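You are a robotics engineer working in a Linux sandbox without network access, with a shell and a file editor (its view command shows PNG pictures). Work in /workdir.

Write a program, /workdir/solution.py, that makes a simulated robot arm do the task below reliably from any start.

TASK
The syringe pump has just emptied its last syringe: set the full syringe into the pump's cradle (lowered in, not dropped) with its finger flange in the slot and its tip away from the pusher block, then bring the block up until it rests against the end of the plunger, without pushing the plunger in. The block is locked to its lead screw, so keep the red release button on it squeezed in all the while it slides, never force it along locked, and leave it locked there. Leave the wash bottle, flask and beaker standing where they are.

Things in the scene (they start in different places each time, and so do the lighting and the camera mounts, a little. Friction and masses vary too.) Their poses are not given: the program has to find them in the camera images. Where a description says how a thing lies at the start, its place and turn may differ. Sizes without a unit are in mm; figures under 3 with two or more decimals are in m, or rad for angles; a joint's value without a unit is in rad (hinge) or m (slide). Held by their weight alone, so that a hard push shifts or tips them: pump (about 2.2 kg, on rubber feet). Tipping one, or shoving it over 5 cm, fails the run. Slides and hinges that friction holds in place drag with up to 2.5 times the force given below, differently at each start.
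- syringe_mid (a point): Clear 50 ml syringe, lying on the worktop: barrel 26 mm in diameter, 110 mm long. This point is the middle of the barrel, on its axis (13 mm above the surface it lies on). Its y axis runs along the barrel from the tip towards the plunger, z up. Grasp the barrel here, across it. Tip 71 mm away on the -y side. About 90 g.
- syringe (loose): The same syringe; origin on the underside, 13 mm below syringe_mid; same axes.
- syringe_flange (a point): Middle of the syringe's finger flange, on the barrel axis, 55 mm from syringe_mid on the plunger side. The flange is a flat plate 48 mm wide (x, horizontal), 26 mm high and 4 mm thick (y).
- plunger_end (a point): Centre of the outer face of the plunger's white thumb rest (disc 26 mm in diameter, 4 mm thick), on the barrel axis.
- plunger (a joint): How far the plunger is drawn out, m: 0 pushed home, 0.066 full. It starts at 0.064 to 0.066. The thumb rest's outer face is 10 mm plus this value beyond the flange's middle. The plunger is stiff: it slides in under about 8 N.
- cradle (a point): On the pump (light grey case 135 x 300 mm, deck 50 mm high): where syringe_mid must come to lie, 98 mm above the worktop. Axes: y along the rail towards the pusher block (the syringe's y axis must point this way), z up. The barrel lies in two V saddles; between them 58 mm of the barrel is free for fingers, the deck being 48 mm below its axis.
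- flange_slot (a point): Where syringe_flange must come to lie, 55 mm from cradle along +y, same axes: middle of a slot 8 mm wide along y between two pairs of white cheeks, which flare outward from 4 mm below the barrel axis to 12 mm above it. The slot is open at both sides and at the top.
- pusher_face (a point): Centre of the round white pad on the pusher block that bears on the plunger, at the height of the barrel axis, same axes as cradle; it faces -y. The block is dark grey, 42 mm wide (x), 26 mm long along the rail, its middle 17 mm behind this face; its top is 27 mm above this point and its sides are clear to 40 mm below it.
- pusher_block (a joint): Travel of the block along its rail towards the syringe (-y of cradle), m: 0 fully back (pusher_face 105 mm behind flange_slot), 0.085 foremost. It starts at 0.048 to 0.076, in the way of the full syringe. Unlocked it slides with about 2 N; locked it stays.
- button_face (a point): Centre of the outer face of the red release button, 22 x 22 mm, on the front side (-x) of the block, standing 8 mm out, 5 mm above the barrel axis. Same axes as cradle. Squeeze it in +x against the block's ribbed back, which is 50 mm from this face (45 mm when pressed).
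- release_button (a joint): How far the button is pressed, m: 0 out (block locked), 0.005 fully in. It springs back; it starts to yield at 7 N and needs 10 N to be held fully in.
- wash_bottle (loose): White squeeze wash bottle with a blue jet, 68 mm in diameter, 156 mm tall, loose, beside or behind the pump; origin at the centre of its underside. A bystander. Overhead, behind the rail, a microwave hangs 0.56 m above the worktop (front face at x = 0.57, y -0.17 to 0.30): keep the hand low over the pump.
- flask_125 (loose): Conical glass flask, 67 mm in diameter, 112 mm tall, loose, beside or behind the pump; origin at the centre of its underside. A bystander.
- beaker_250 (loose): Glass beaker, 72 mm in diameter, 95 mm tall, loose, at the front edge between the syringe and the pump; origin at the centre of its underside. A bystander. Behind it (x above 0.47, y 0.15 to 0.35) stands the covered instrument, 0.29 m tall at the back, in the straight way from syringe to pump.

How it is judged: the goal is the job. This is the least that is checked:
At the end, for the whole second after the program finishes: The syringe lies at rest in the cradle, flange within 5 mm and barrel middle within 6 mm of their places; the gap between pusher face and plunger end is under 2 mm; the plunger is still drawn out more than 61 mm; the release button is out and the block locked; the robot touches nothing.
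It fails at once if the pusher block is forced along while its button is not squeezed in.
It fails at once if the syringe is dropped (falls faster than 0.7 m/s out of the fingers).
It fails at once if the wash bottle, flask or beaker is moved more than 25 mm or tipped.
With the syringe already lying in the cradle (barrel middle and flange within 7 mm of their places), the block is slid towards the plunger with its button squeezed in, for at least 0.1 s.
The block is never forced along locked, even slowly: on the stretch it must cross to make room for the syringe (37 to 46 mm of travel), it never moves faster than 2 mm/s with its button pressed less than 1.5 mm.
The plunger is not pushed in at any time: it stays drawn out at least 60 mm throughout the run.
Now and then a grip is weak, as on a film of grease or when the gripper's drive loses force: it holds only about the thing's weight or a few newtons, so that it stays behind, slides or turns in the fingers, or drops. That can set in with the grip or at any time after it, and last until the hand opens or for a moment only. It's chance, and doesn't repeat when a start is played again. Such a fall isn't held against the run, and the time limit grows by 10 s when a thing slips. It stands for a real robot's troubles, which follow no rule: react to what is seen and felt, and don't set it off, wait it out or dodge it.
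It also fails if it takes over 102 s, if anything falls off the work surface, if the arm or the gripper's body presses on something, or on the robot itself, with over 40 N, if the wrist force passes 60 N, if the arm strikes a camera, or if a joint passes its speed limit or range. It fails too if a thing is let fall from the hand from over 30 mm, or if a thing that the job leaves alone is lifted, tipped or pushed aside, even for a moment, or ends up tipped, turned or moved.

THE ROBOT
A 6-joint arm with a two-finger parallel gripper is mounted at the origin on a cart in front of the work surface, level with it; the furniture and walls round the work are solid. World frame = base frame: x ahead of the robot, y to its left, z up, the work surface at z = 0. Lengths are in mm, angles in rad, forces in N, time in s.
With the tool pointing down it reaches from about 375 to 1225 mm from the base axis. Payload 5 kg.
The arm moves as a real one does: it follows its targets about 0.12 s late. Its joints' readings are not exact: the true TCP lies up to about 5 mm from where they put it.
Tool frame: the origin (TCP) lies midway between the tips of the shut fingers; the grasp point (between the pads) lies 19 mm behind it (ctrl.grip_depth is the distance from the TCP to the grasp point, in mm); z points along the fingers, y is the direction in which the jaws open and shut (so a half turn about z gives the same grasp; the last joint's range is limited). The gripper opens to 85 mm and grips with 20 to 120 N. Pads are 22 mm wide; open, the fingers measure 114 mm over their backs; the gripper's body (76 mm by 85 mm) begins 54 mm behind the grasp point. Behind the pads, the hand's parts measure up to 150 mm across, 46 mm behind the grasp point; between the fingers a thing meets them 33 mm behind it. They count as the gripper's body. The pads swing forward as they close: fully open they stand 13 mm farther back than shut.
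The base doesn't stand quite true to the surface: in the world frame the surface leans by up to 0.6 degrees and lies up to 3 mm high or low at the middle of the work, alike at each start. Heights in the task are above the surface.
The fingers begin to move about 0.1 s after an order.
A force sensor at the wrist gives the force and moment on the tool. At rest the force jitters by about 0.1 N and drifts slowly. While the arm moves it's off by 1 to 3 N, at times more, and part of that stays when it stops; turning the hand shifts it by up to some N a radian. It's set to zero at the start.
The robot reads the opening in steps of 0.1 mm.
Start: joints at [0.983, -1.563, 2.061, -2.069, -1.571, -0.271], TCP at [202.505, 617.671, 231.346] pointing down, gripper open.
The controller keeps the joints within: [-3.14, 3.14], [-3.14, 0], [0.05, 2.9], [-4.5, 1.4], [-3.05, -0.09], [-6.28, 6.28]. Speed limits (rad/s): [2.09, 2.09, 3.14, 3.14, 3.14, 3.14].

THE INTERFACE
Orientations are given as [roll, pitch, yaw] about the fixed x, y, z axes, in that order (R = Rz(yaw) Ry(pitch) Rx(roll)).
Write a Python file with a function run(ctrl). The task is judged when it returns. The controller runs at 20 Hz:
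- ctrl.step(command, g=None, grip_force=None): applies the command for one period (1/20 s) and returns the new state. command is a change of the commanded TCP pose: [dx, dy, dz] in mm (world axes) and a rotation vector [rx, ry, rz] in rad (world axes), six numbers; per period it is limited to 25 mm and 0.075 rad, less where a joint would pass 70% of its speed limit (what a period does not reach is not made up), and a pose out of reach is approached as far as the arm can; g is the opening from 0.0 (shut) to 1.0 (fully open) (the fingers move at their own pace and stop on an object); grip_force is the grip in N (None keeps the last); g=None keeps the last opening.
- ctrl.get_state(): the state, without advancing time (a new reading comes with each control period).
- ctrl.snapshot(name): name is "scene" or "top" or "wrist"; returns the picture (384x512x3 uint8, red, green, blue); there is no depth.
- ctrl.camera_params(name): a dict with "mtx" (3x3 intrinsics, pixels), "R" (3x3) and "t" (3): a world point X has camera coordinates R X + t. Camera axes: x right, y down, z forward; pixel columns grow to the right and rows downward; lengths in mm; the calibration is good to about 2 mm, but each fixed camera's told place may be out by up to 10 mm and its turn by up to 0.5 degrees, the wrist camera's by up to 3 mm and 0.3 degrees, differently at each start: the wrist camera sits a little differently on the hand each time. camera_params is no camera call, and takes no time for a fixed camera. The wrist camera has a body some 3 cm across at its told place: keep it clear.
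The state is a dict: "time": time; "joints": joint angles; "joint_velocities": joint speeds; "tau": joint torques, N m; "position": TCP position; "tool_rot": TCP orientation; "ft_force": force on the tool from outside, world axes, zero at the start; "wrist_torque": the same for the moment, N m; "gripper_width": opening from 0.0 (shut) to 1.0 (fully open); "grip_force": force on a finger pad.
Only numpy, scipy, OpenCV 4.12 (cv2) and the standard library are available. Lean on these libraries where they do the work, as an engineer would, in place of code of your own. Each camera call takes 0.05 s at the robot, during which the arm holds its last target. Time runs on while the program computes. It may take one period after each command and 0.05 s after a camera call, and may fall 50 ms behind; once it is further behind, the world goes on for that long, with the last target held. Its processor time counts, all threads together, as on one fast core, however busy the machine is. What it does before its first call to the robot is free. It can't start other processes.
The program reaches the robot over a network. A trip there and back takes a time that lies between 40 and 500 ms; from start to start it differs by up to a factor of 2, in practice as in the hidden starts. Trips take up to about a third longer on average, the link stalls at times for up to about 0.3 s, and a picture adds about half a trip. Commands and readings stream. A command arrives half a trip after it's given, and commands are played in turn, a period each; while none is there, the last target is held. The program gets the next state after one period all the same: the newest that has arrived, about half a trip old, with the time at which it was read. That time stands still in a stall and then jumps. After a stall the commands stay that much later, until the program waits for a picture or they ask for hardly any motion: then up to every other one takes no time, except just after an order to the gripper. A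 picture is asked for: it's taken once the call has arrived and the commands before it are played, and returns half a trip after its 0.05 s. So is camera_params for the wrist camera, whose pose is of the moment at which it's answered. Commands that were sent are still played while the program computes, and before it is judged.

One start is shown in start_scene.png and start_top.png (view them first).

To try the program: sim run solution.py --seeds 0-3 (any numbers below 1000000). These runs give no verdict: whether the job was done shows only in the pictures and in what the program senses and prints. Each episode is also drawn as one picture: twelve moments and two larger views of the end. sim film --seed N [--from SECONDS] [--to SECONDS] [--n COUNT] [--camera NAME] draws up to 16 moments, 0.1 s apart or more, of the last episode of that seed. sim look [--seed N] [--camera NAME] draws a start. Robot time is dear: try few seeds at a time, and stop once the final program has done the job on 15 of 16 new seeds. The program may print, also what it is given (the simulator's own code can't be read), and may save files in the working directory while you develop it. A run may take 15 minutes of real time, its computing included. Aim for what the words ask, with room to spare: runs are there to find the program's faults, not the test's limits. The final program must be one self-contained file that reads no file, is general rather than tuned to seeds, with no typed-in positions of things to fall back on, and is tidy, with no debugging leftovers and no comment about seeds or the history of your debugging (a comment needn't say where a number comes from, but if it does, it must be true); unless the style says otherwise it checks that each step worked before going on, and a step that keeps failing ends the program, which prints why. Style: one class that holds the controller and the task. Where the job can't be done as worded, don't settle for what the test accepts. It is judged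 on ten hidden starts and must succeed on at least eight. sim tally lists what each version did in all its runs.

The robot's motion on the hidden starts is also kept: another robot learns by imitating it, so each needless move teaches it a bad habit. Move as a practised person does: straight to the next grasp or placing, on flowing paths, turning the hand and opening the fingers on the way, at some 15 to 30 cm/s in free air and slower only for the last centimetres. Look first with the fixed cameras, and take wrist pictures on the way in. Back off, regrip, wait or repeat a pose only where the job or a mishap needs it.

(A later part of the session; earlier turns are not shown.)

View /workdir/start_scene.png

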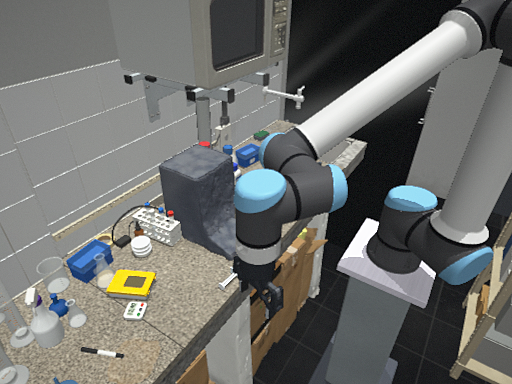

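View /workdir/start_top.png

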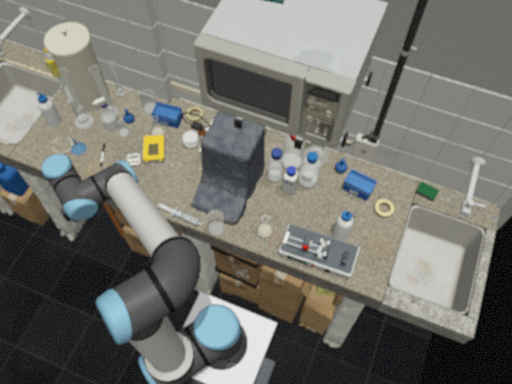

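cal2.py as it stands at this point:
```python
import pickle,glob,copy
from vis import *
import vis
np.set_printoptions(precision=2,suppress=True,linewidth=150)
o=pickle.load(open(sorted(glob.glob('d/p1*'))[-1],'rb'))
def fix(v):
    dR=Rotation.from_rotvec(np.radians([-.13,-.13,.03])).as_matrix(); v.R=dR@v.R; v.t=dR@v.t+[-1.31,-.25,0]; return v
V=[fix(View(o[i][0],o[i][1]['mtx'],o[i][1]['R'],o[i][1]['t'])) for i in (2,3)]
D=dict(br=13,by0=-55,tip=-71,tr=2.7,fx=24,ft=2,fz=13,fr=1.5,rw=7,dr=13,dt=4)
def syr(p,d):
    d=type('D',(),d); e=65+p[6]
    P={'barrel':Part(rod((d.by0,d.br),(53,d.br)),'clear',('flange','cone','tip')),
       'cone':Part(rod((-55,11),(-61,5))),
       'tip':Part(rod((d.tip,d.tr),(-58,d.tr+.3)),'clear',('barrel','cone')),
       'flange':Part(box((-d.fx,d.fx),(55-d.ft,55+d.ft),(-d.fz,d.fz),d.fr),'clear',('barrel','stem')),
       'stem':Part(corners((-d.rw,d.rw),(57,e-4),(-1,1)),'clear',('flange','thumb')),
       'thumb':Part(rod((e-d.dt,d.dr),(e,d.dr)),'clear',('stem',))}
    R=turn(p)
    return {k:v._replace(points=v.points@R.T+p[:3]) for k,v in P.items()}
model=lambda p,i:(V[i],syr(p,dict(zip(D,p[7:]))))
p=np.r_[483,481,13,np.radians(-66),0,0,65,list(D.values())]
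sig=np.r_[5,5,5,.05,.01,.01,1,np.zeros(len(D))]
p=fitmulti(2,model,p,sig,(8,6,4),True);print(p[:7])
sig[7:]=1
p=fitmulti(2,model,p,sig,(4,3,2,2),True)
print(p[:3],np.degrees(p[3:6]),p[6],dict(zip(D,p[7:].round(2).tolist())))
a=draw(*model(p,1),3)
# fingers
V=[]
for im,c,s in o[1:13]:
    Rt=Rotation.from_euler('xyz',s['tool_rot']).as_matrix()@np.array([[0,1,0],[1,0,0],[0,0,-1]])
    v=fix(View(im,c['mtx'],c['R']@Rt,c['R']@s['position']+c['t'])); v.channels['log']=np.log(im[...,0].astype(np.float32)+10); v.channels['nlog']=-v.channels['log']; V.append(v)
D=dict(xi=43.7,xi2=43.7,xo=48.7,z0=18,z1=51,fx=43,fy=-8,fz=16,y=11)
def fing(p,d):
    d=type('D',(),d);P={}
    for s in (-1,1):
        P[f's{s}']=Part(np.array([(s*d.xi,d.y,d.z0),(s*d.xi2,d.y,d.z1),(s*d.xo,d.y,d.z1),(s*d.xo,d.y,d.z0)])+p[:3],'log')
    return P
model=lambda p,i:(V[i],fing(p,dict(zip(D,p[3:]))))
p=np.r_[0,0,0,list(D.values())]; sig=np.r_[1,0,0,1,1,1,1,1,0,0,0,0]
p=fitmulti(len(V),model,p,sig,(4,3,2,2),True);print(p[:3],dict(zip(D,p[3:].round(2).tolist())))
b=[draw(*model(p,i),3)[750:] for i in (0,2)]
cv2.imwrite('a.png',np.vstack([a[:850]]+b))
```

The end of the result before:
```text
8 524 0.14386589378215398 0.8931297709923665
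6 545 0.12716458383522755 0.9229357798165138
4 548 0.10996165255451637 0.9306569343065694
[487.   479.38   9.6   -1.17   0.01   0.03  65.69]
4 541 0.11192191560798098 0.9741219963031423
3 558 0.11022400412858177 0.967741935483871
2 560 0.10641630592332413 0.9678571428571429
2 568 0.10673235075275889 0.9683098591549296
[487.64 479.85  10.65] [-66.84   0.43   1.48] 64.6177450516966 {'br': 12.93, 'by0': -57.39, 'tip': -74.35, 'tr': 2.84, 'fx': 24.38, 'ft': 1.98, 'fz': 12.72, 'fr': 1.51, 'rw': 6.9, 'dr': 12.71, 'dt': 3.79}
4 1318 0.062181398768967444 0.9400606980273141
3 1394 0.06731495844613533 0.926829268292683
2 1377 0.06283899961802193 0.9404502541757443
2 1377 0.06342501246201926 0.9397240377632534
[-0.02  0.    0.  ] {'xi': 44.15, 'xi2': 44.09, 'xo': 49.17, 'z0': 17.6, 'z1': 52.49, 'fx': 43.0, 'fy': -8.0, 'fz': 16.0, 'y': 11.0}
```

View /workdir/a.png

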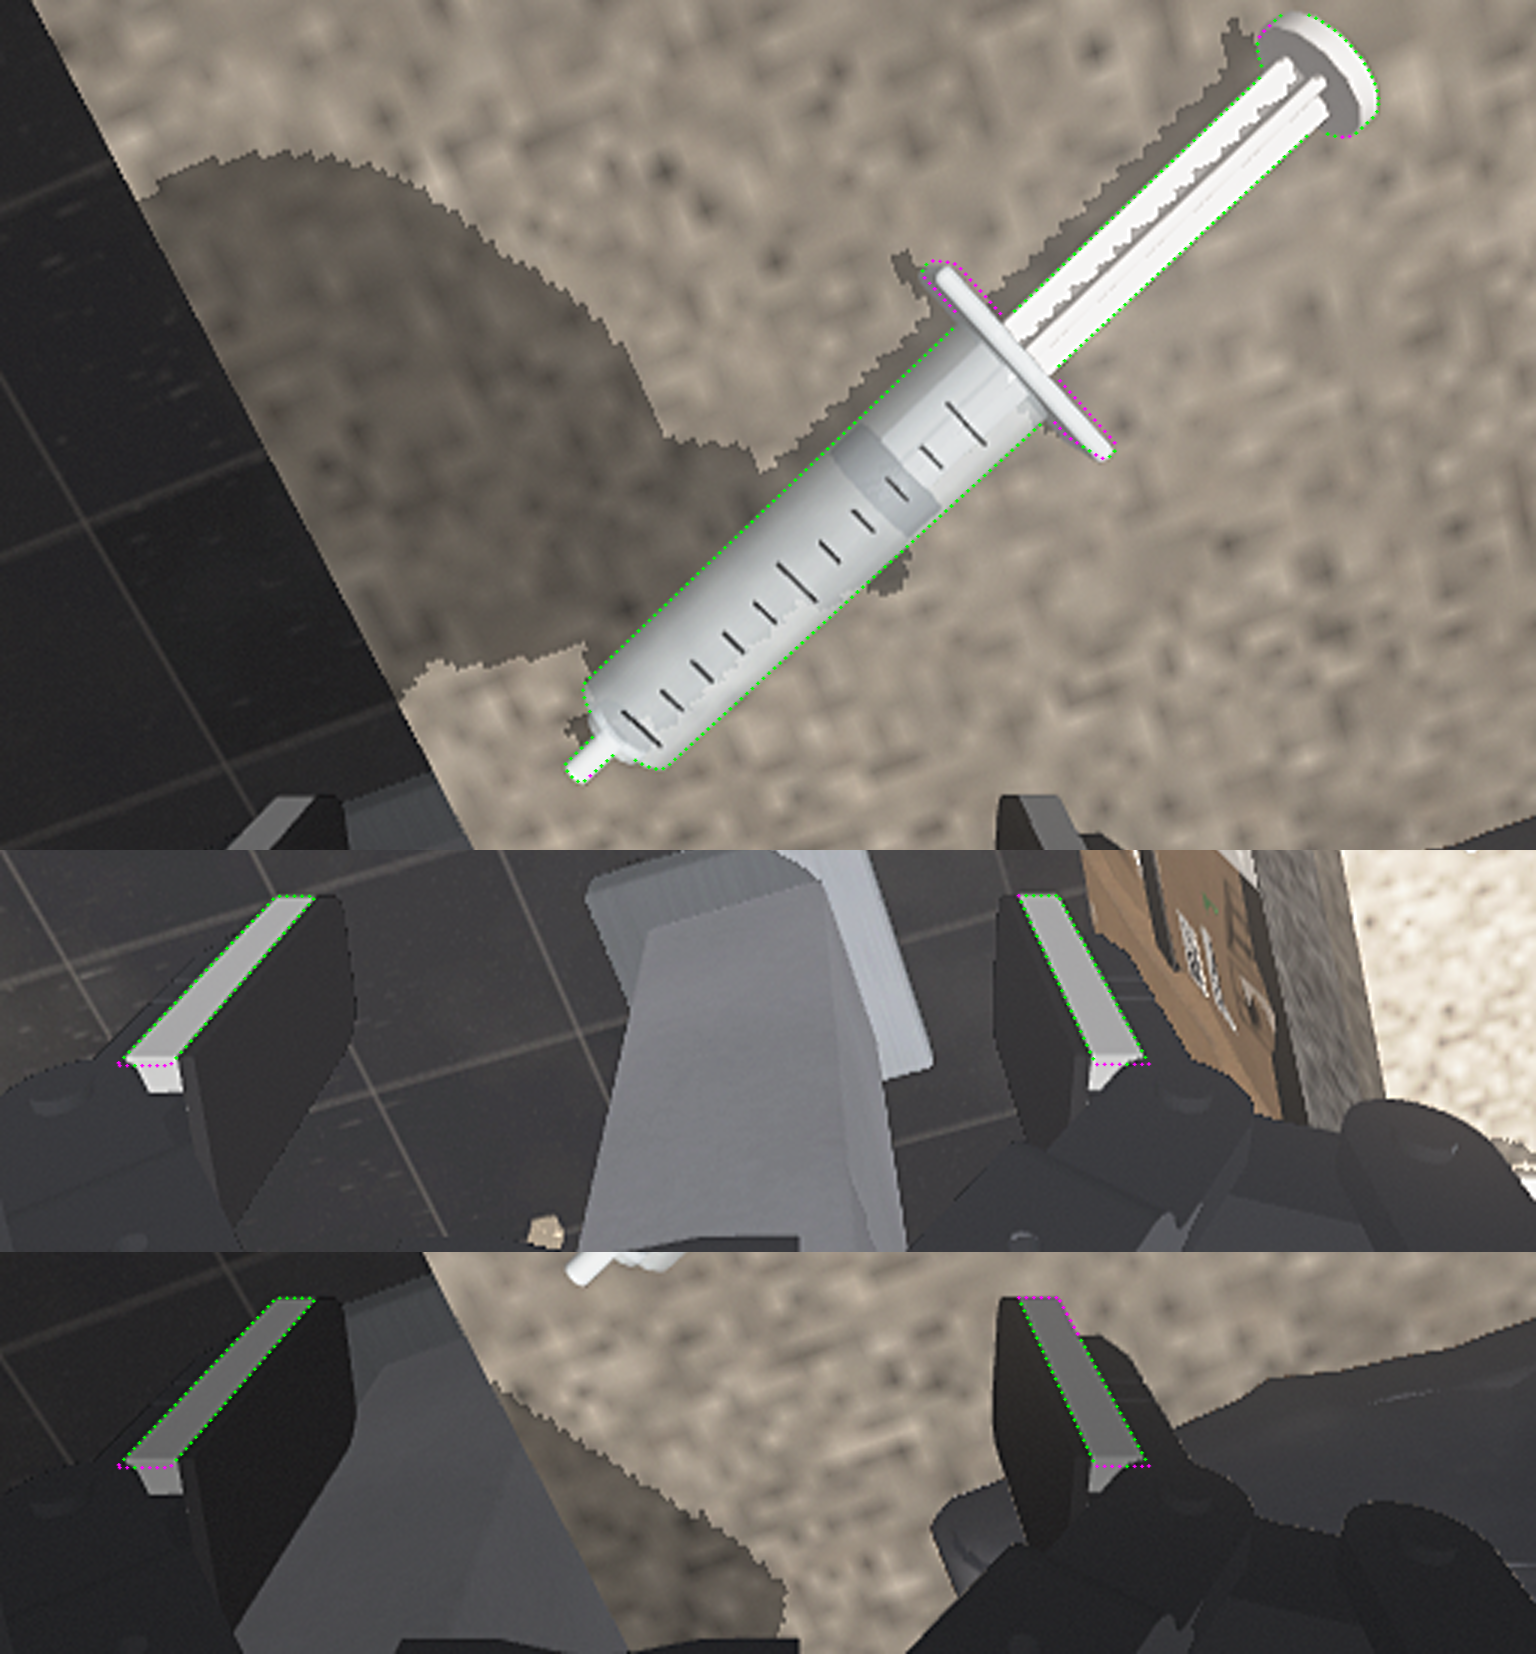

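```bash
cd /workdir; sed -i 's/p=np.r_\[483,481,13,np.radians(-66)/p=np.r_[486.5,479.3,10.6,np.radians(-66.8)/; s/^p=fitmulti(2,model,p,sig,(8,6,4),True);print(p\[:7\])/sig[4:6]=.003/; s/by0=-55,tip=-71/by0=-56,tip=-73/; s/a=draw(\*model(p,1),3)/a=draw(*model(p,1),8)[:1450,2100:3900];cv2.imwrite("b.png",a);a=draw(*model(p,1),3)/' cal2.py; python3 cal2.py
```

View /workdir/b.png

```text
4 554 0.12459692281789178 0.9566787003610109
3 559 0.11081328438227755 0.9713774597495528
2 566 0.1081660812698306 0.9646643109540636
2 567 0.10509191384957192 0.9664902998236331
[487.63 479.93  11.03] [-66.93   0.     0.01] 64.75268236791668 {'br': 12.91, 'by0': -57.14, 'tip': -73.89, 'tr': 2.83, 'fx': 24.23, 'ft': 0.91, 'fz': 12.99, 'fr': 1.44, 'rw': 6.9, 'dr': 12.74, 'dt': 3.7}
4 1318 0.062181398768967444 0.9400606980273141
3 1394 0.06731495844613533 0.926829268292683
2 1377 0.06283899961802193 0.9404502541757443
2 1377 0.06342501246201926 0.9397240377632534
[-0.02  0.    0.  ] {'xi': 44.15, 'xi2': 44.09, 'xo': 49.17, 'z0': 17.6, 'z1': 52.49, 'fx': 43.0, 'fy': -8.0, 'fz': 16.0, 'y': 11.0}
```

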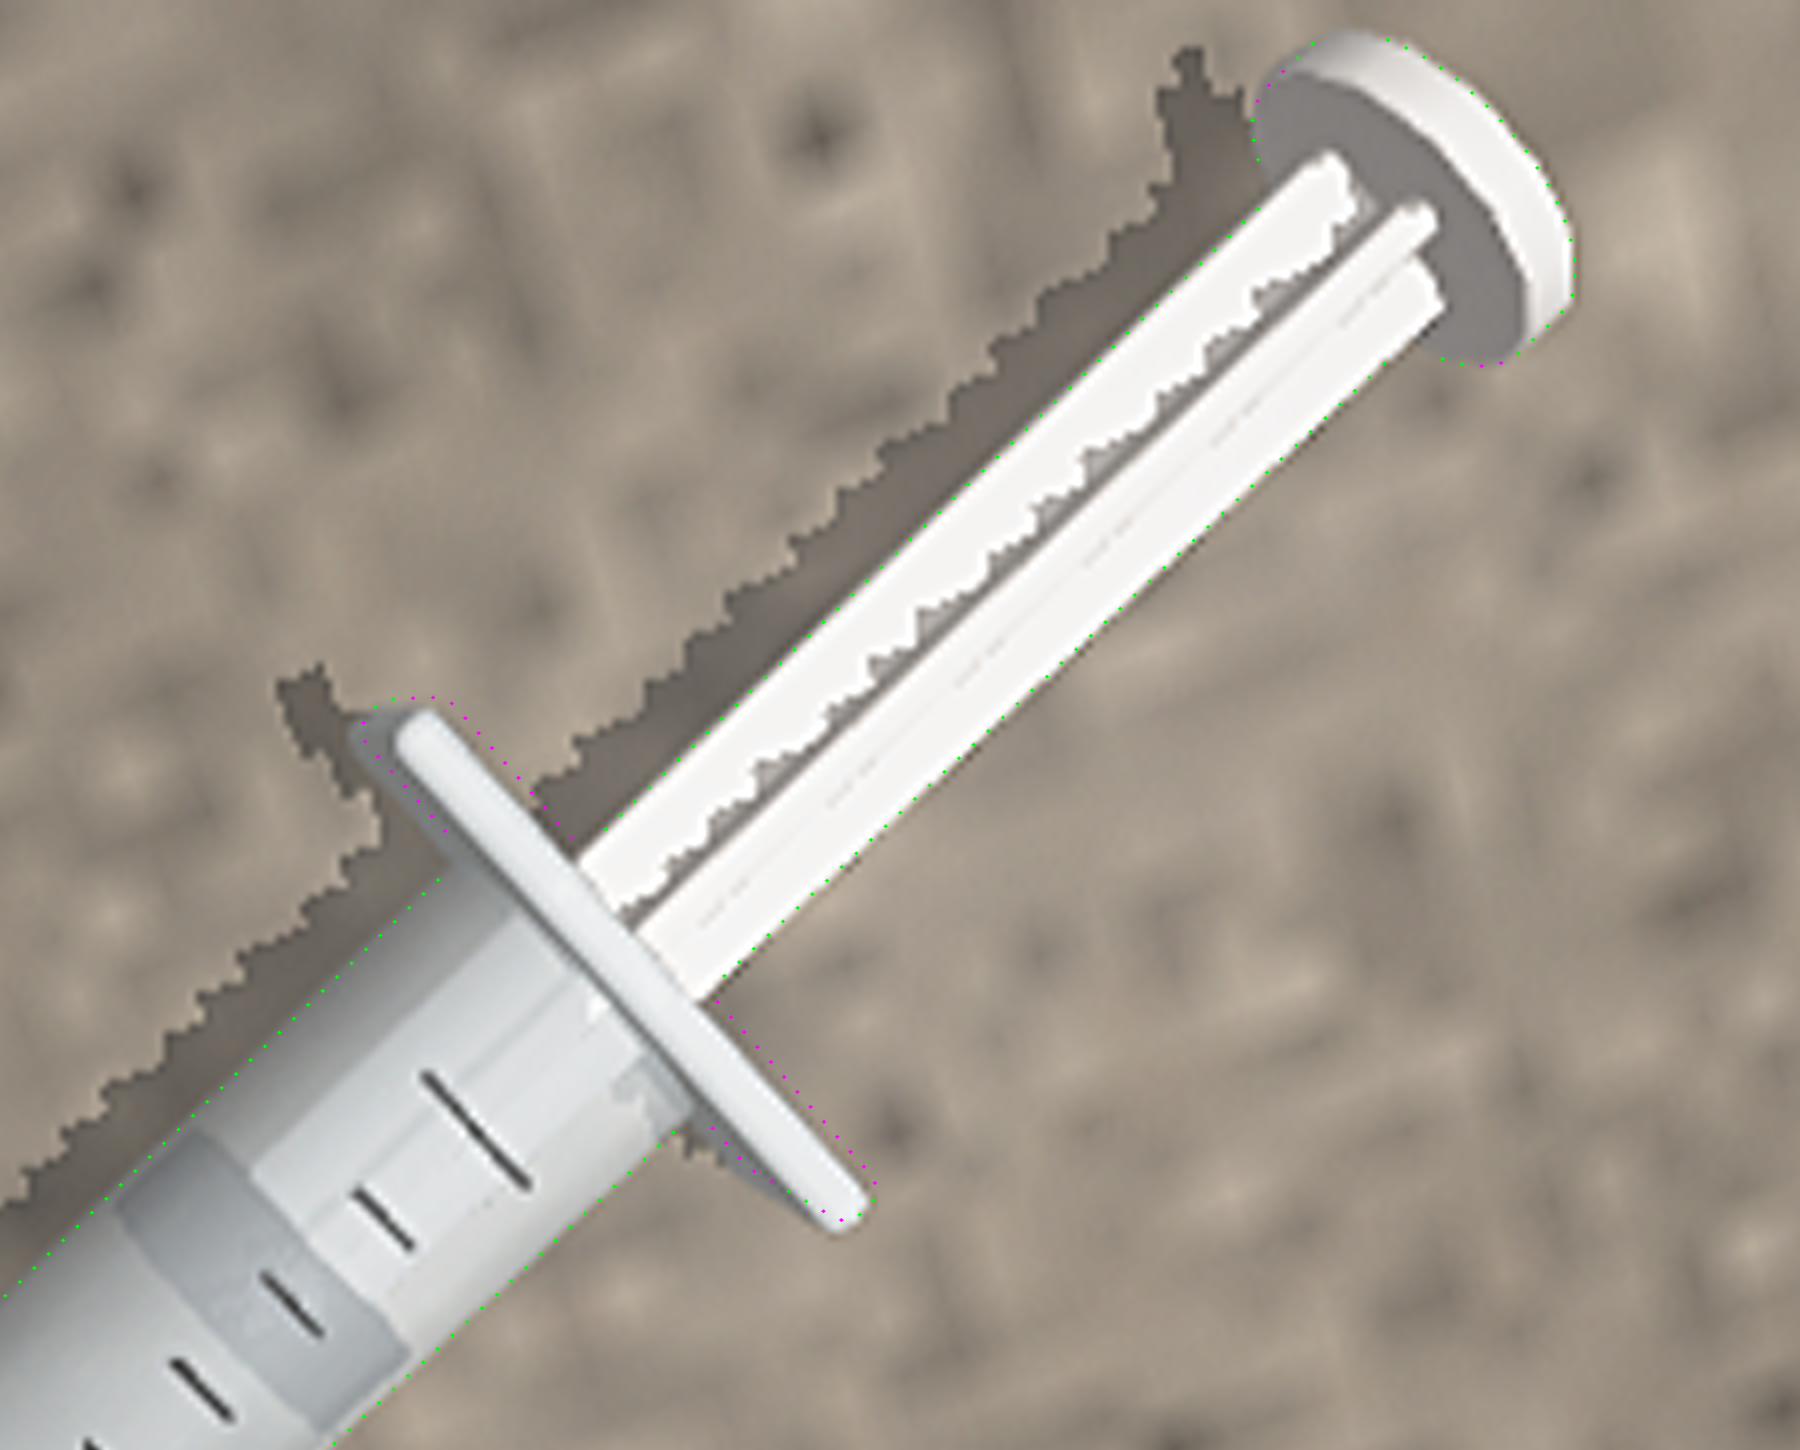

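```bash
cd /workdir; python3 - <<'E'
s=open('cal2.py').read()
s=s.replace("dt=4)","dt=4,m0=-47,md=9,mz=13.1,mw=.4)").replace("    R=turn(p)","    for i in range(11): P[f'm{i}']=Part(corners(np.array([-1,1])*(3 if i%5 else 5.5),d.m0+i*d.md+np.array([-d.mw,d.mw]),(d.mz,)),'dark')\n    R=turn(p)",1)
s=s.replace("486.5,479.3,10.6","486.4,479.4,11").replace("(-d.fz,d.fz),d.fr","(9,d.fz),d.fr").replace("sig[7:]=1","sig[6:]=3;sig[-2]=0;sig[7+list(D).index('fz')]=0").replace("(4,3,2,2),True)\nprint(p[:3],np.deg","(5,4,3,2,2),True)\nprint(p[:3],np.deg").replace(",8)[:1450,2100:3900]",",5)[:1400,850:2400]")
open('cal2.py','w').write(s)
E
python3 cal2.py
```

View /workdir/b.png

```text
5 730 0.1496527303970446 0.9904109589041096
4 772 0.13972014341316594 0.9948186528497409
3 771 0.1288387871685961 0.9961089494163424
2 767 0.1157986643280717 0.984354628422425
2 768 0.11748899439726332 0.9895833333333334
[486.65 479.7   11.96] [-66.93  -0.01   1.  ] 65.36664840310898 {'br': 12.85, 'by0': -55.62, 'tip': -72.55, 'tr': 2.83, 'fx': 24.01, 'ft': 1.77, 'fz': 13.0, 'fr': 1.26, 'rw': 6.88, 'dr': 12.69, 'dt': 3.65, 'm0': -49.18, 'md': 8.88, 'mz': 13.1, 'mw': 0.54}
4 1318 0.062181398768967444 0.9400606980273141
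3 1394 0.06731495844613533 0.926829268292683
2 1377 0.06283899961802193 0.9404502541757443
2 1377 0.06342501246201926 0.9397240377632534
[-0.02  0.    0.  ] {'xi': 44.15, 'xi2': 44.09, 'xo': 49.17, 'z0': 17.6, 'z1': 52.49, 'fx': 43.0, 'fy': -8.0, 'fz': 16.0, 'y': 11.0}
```

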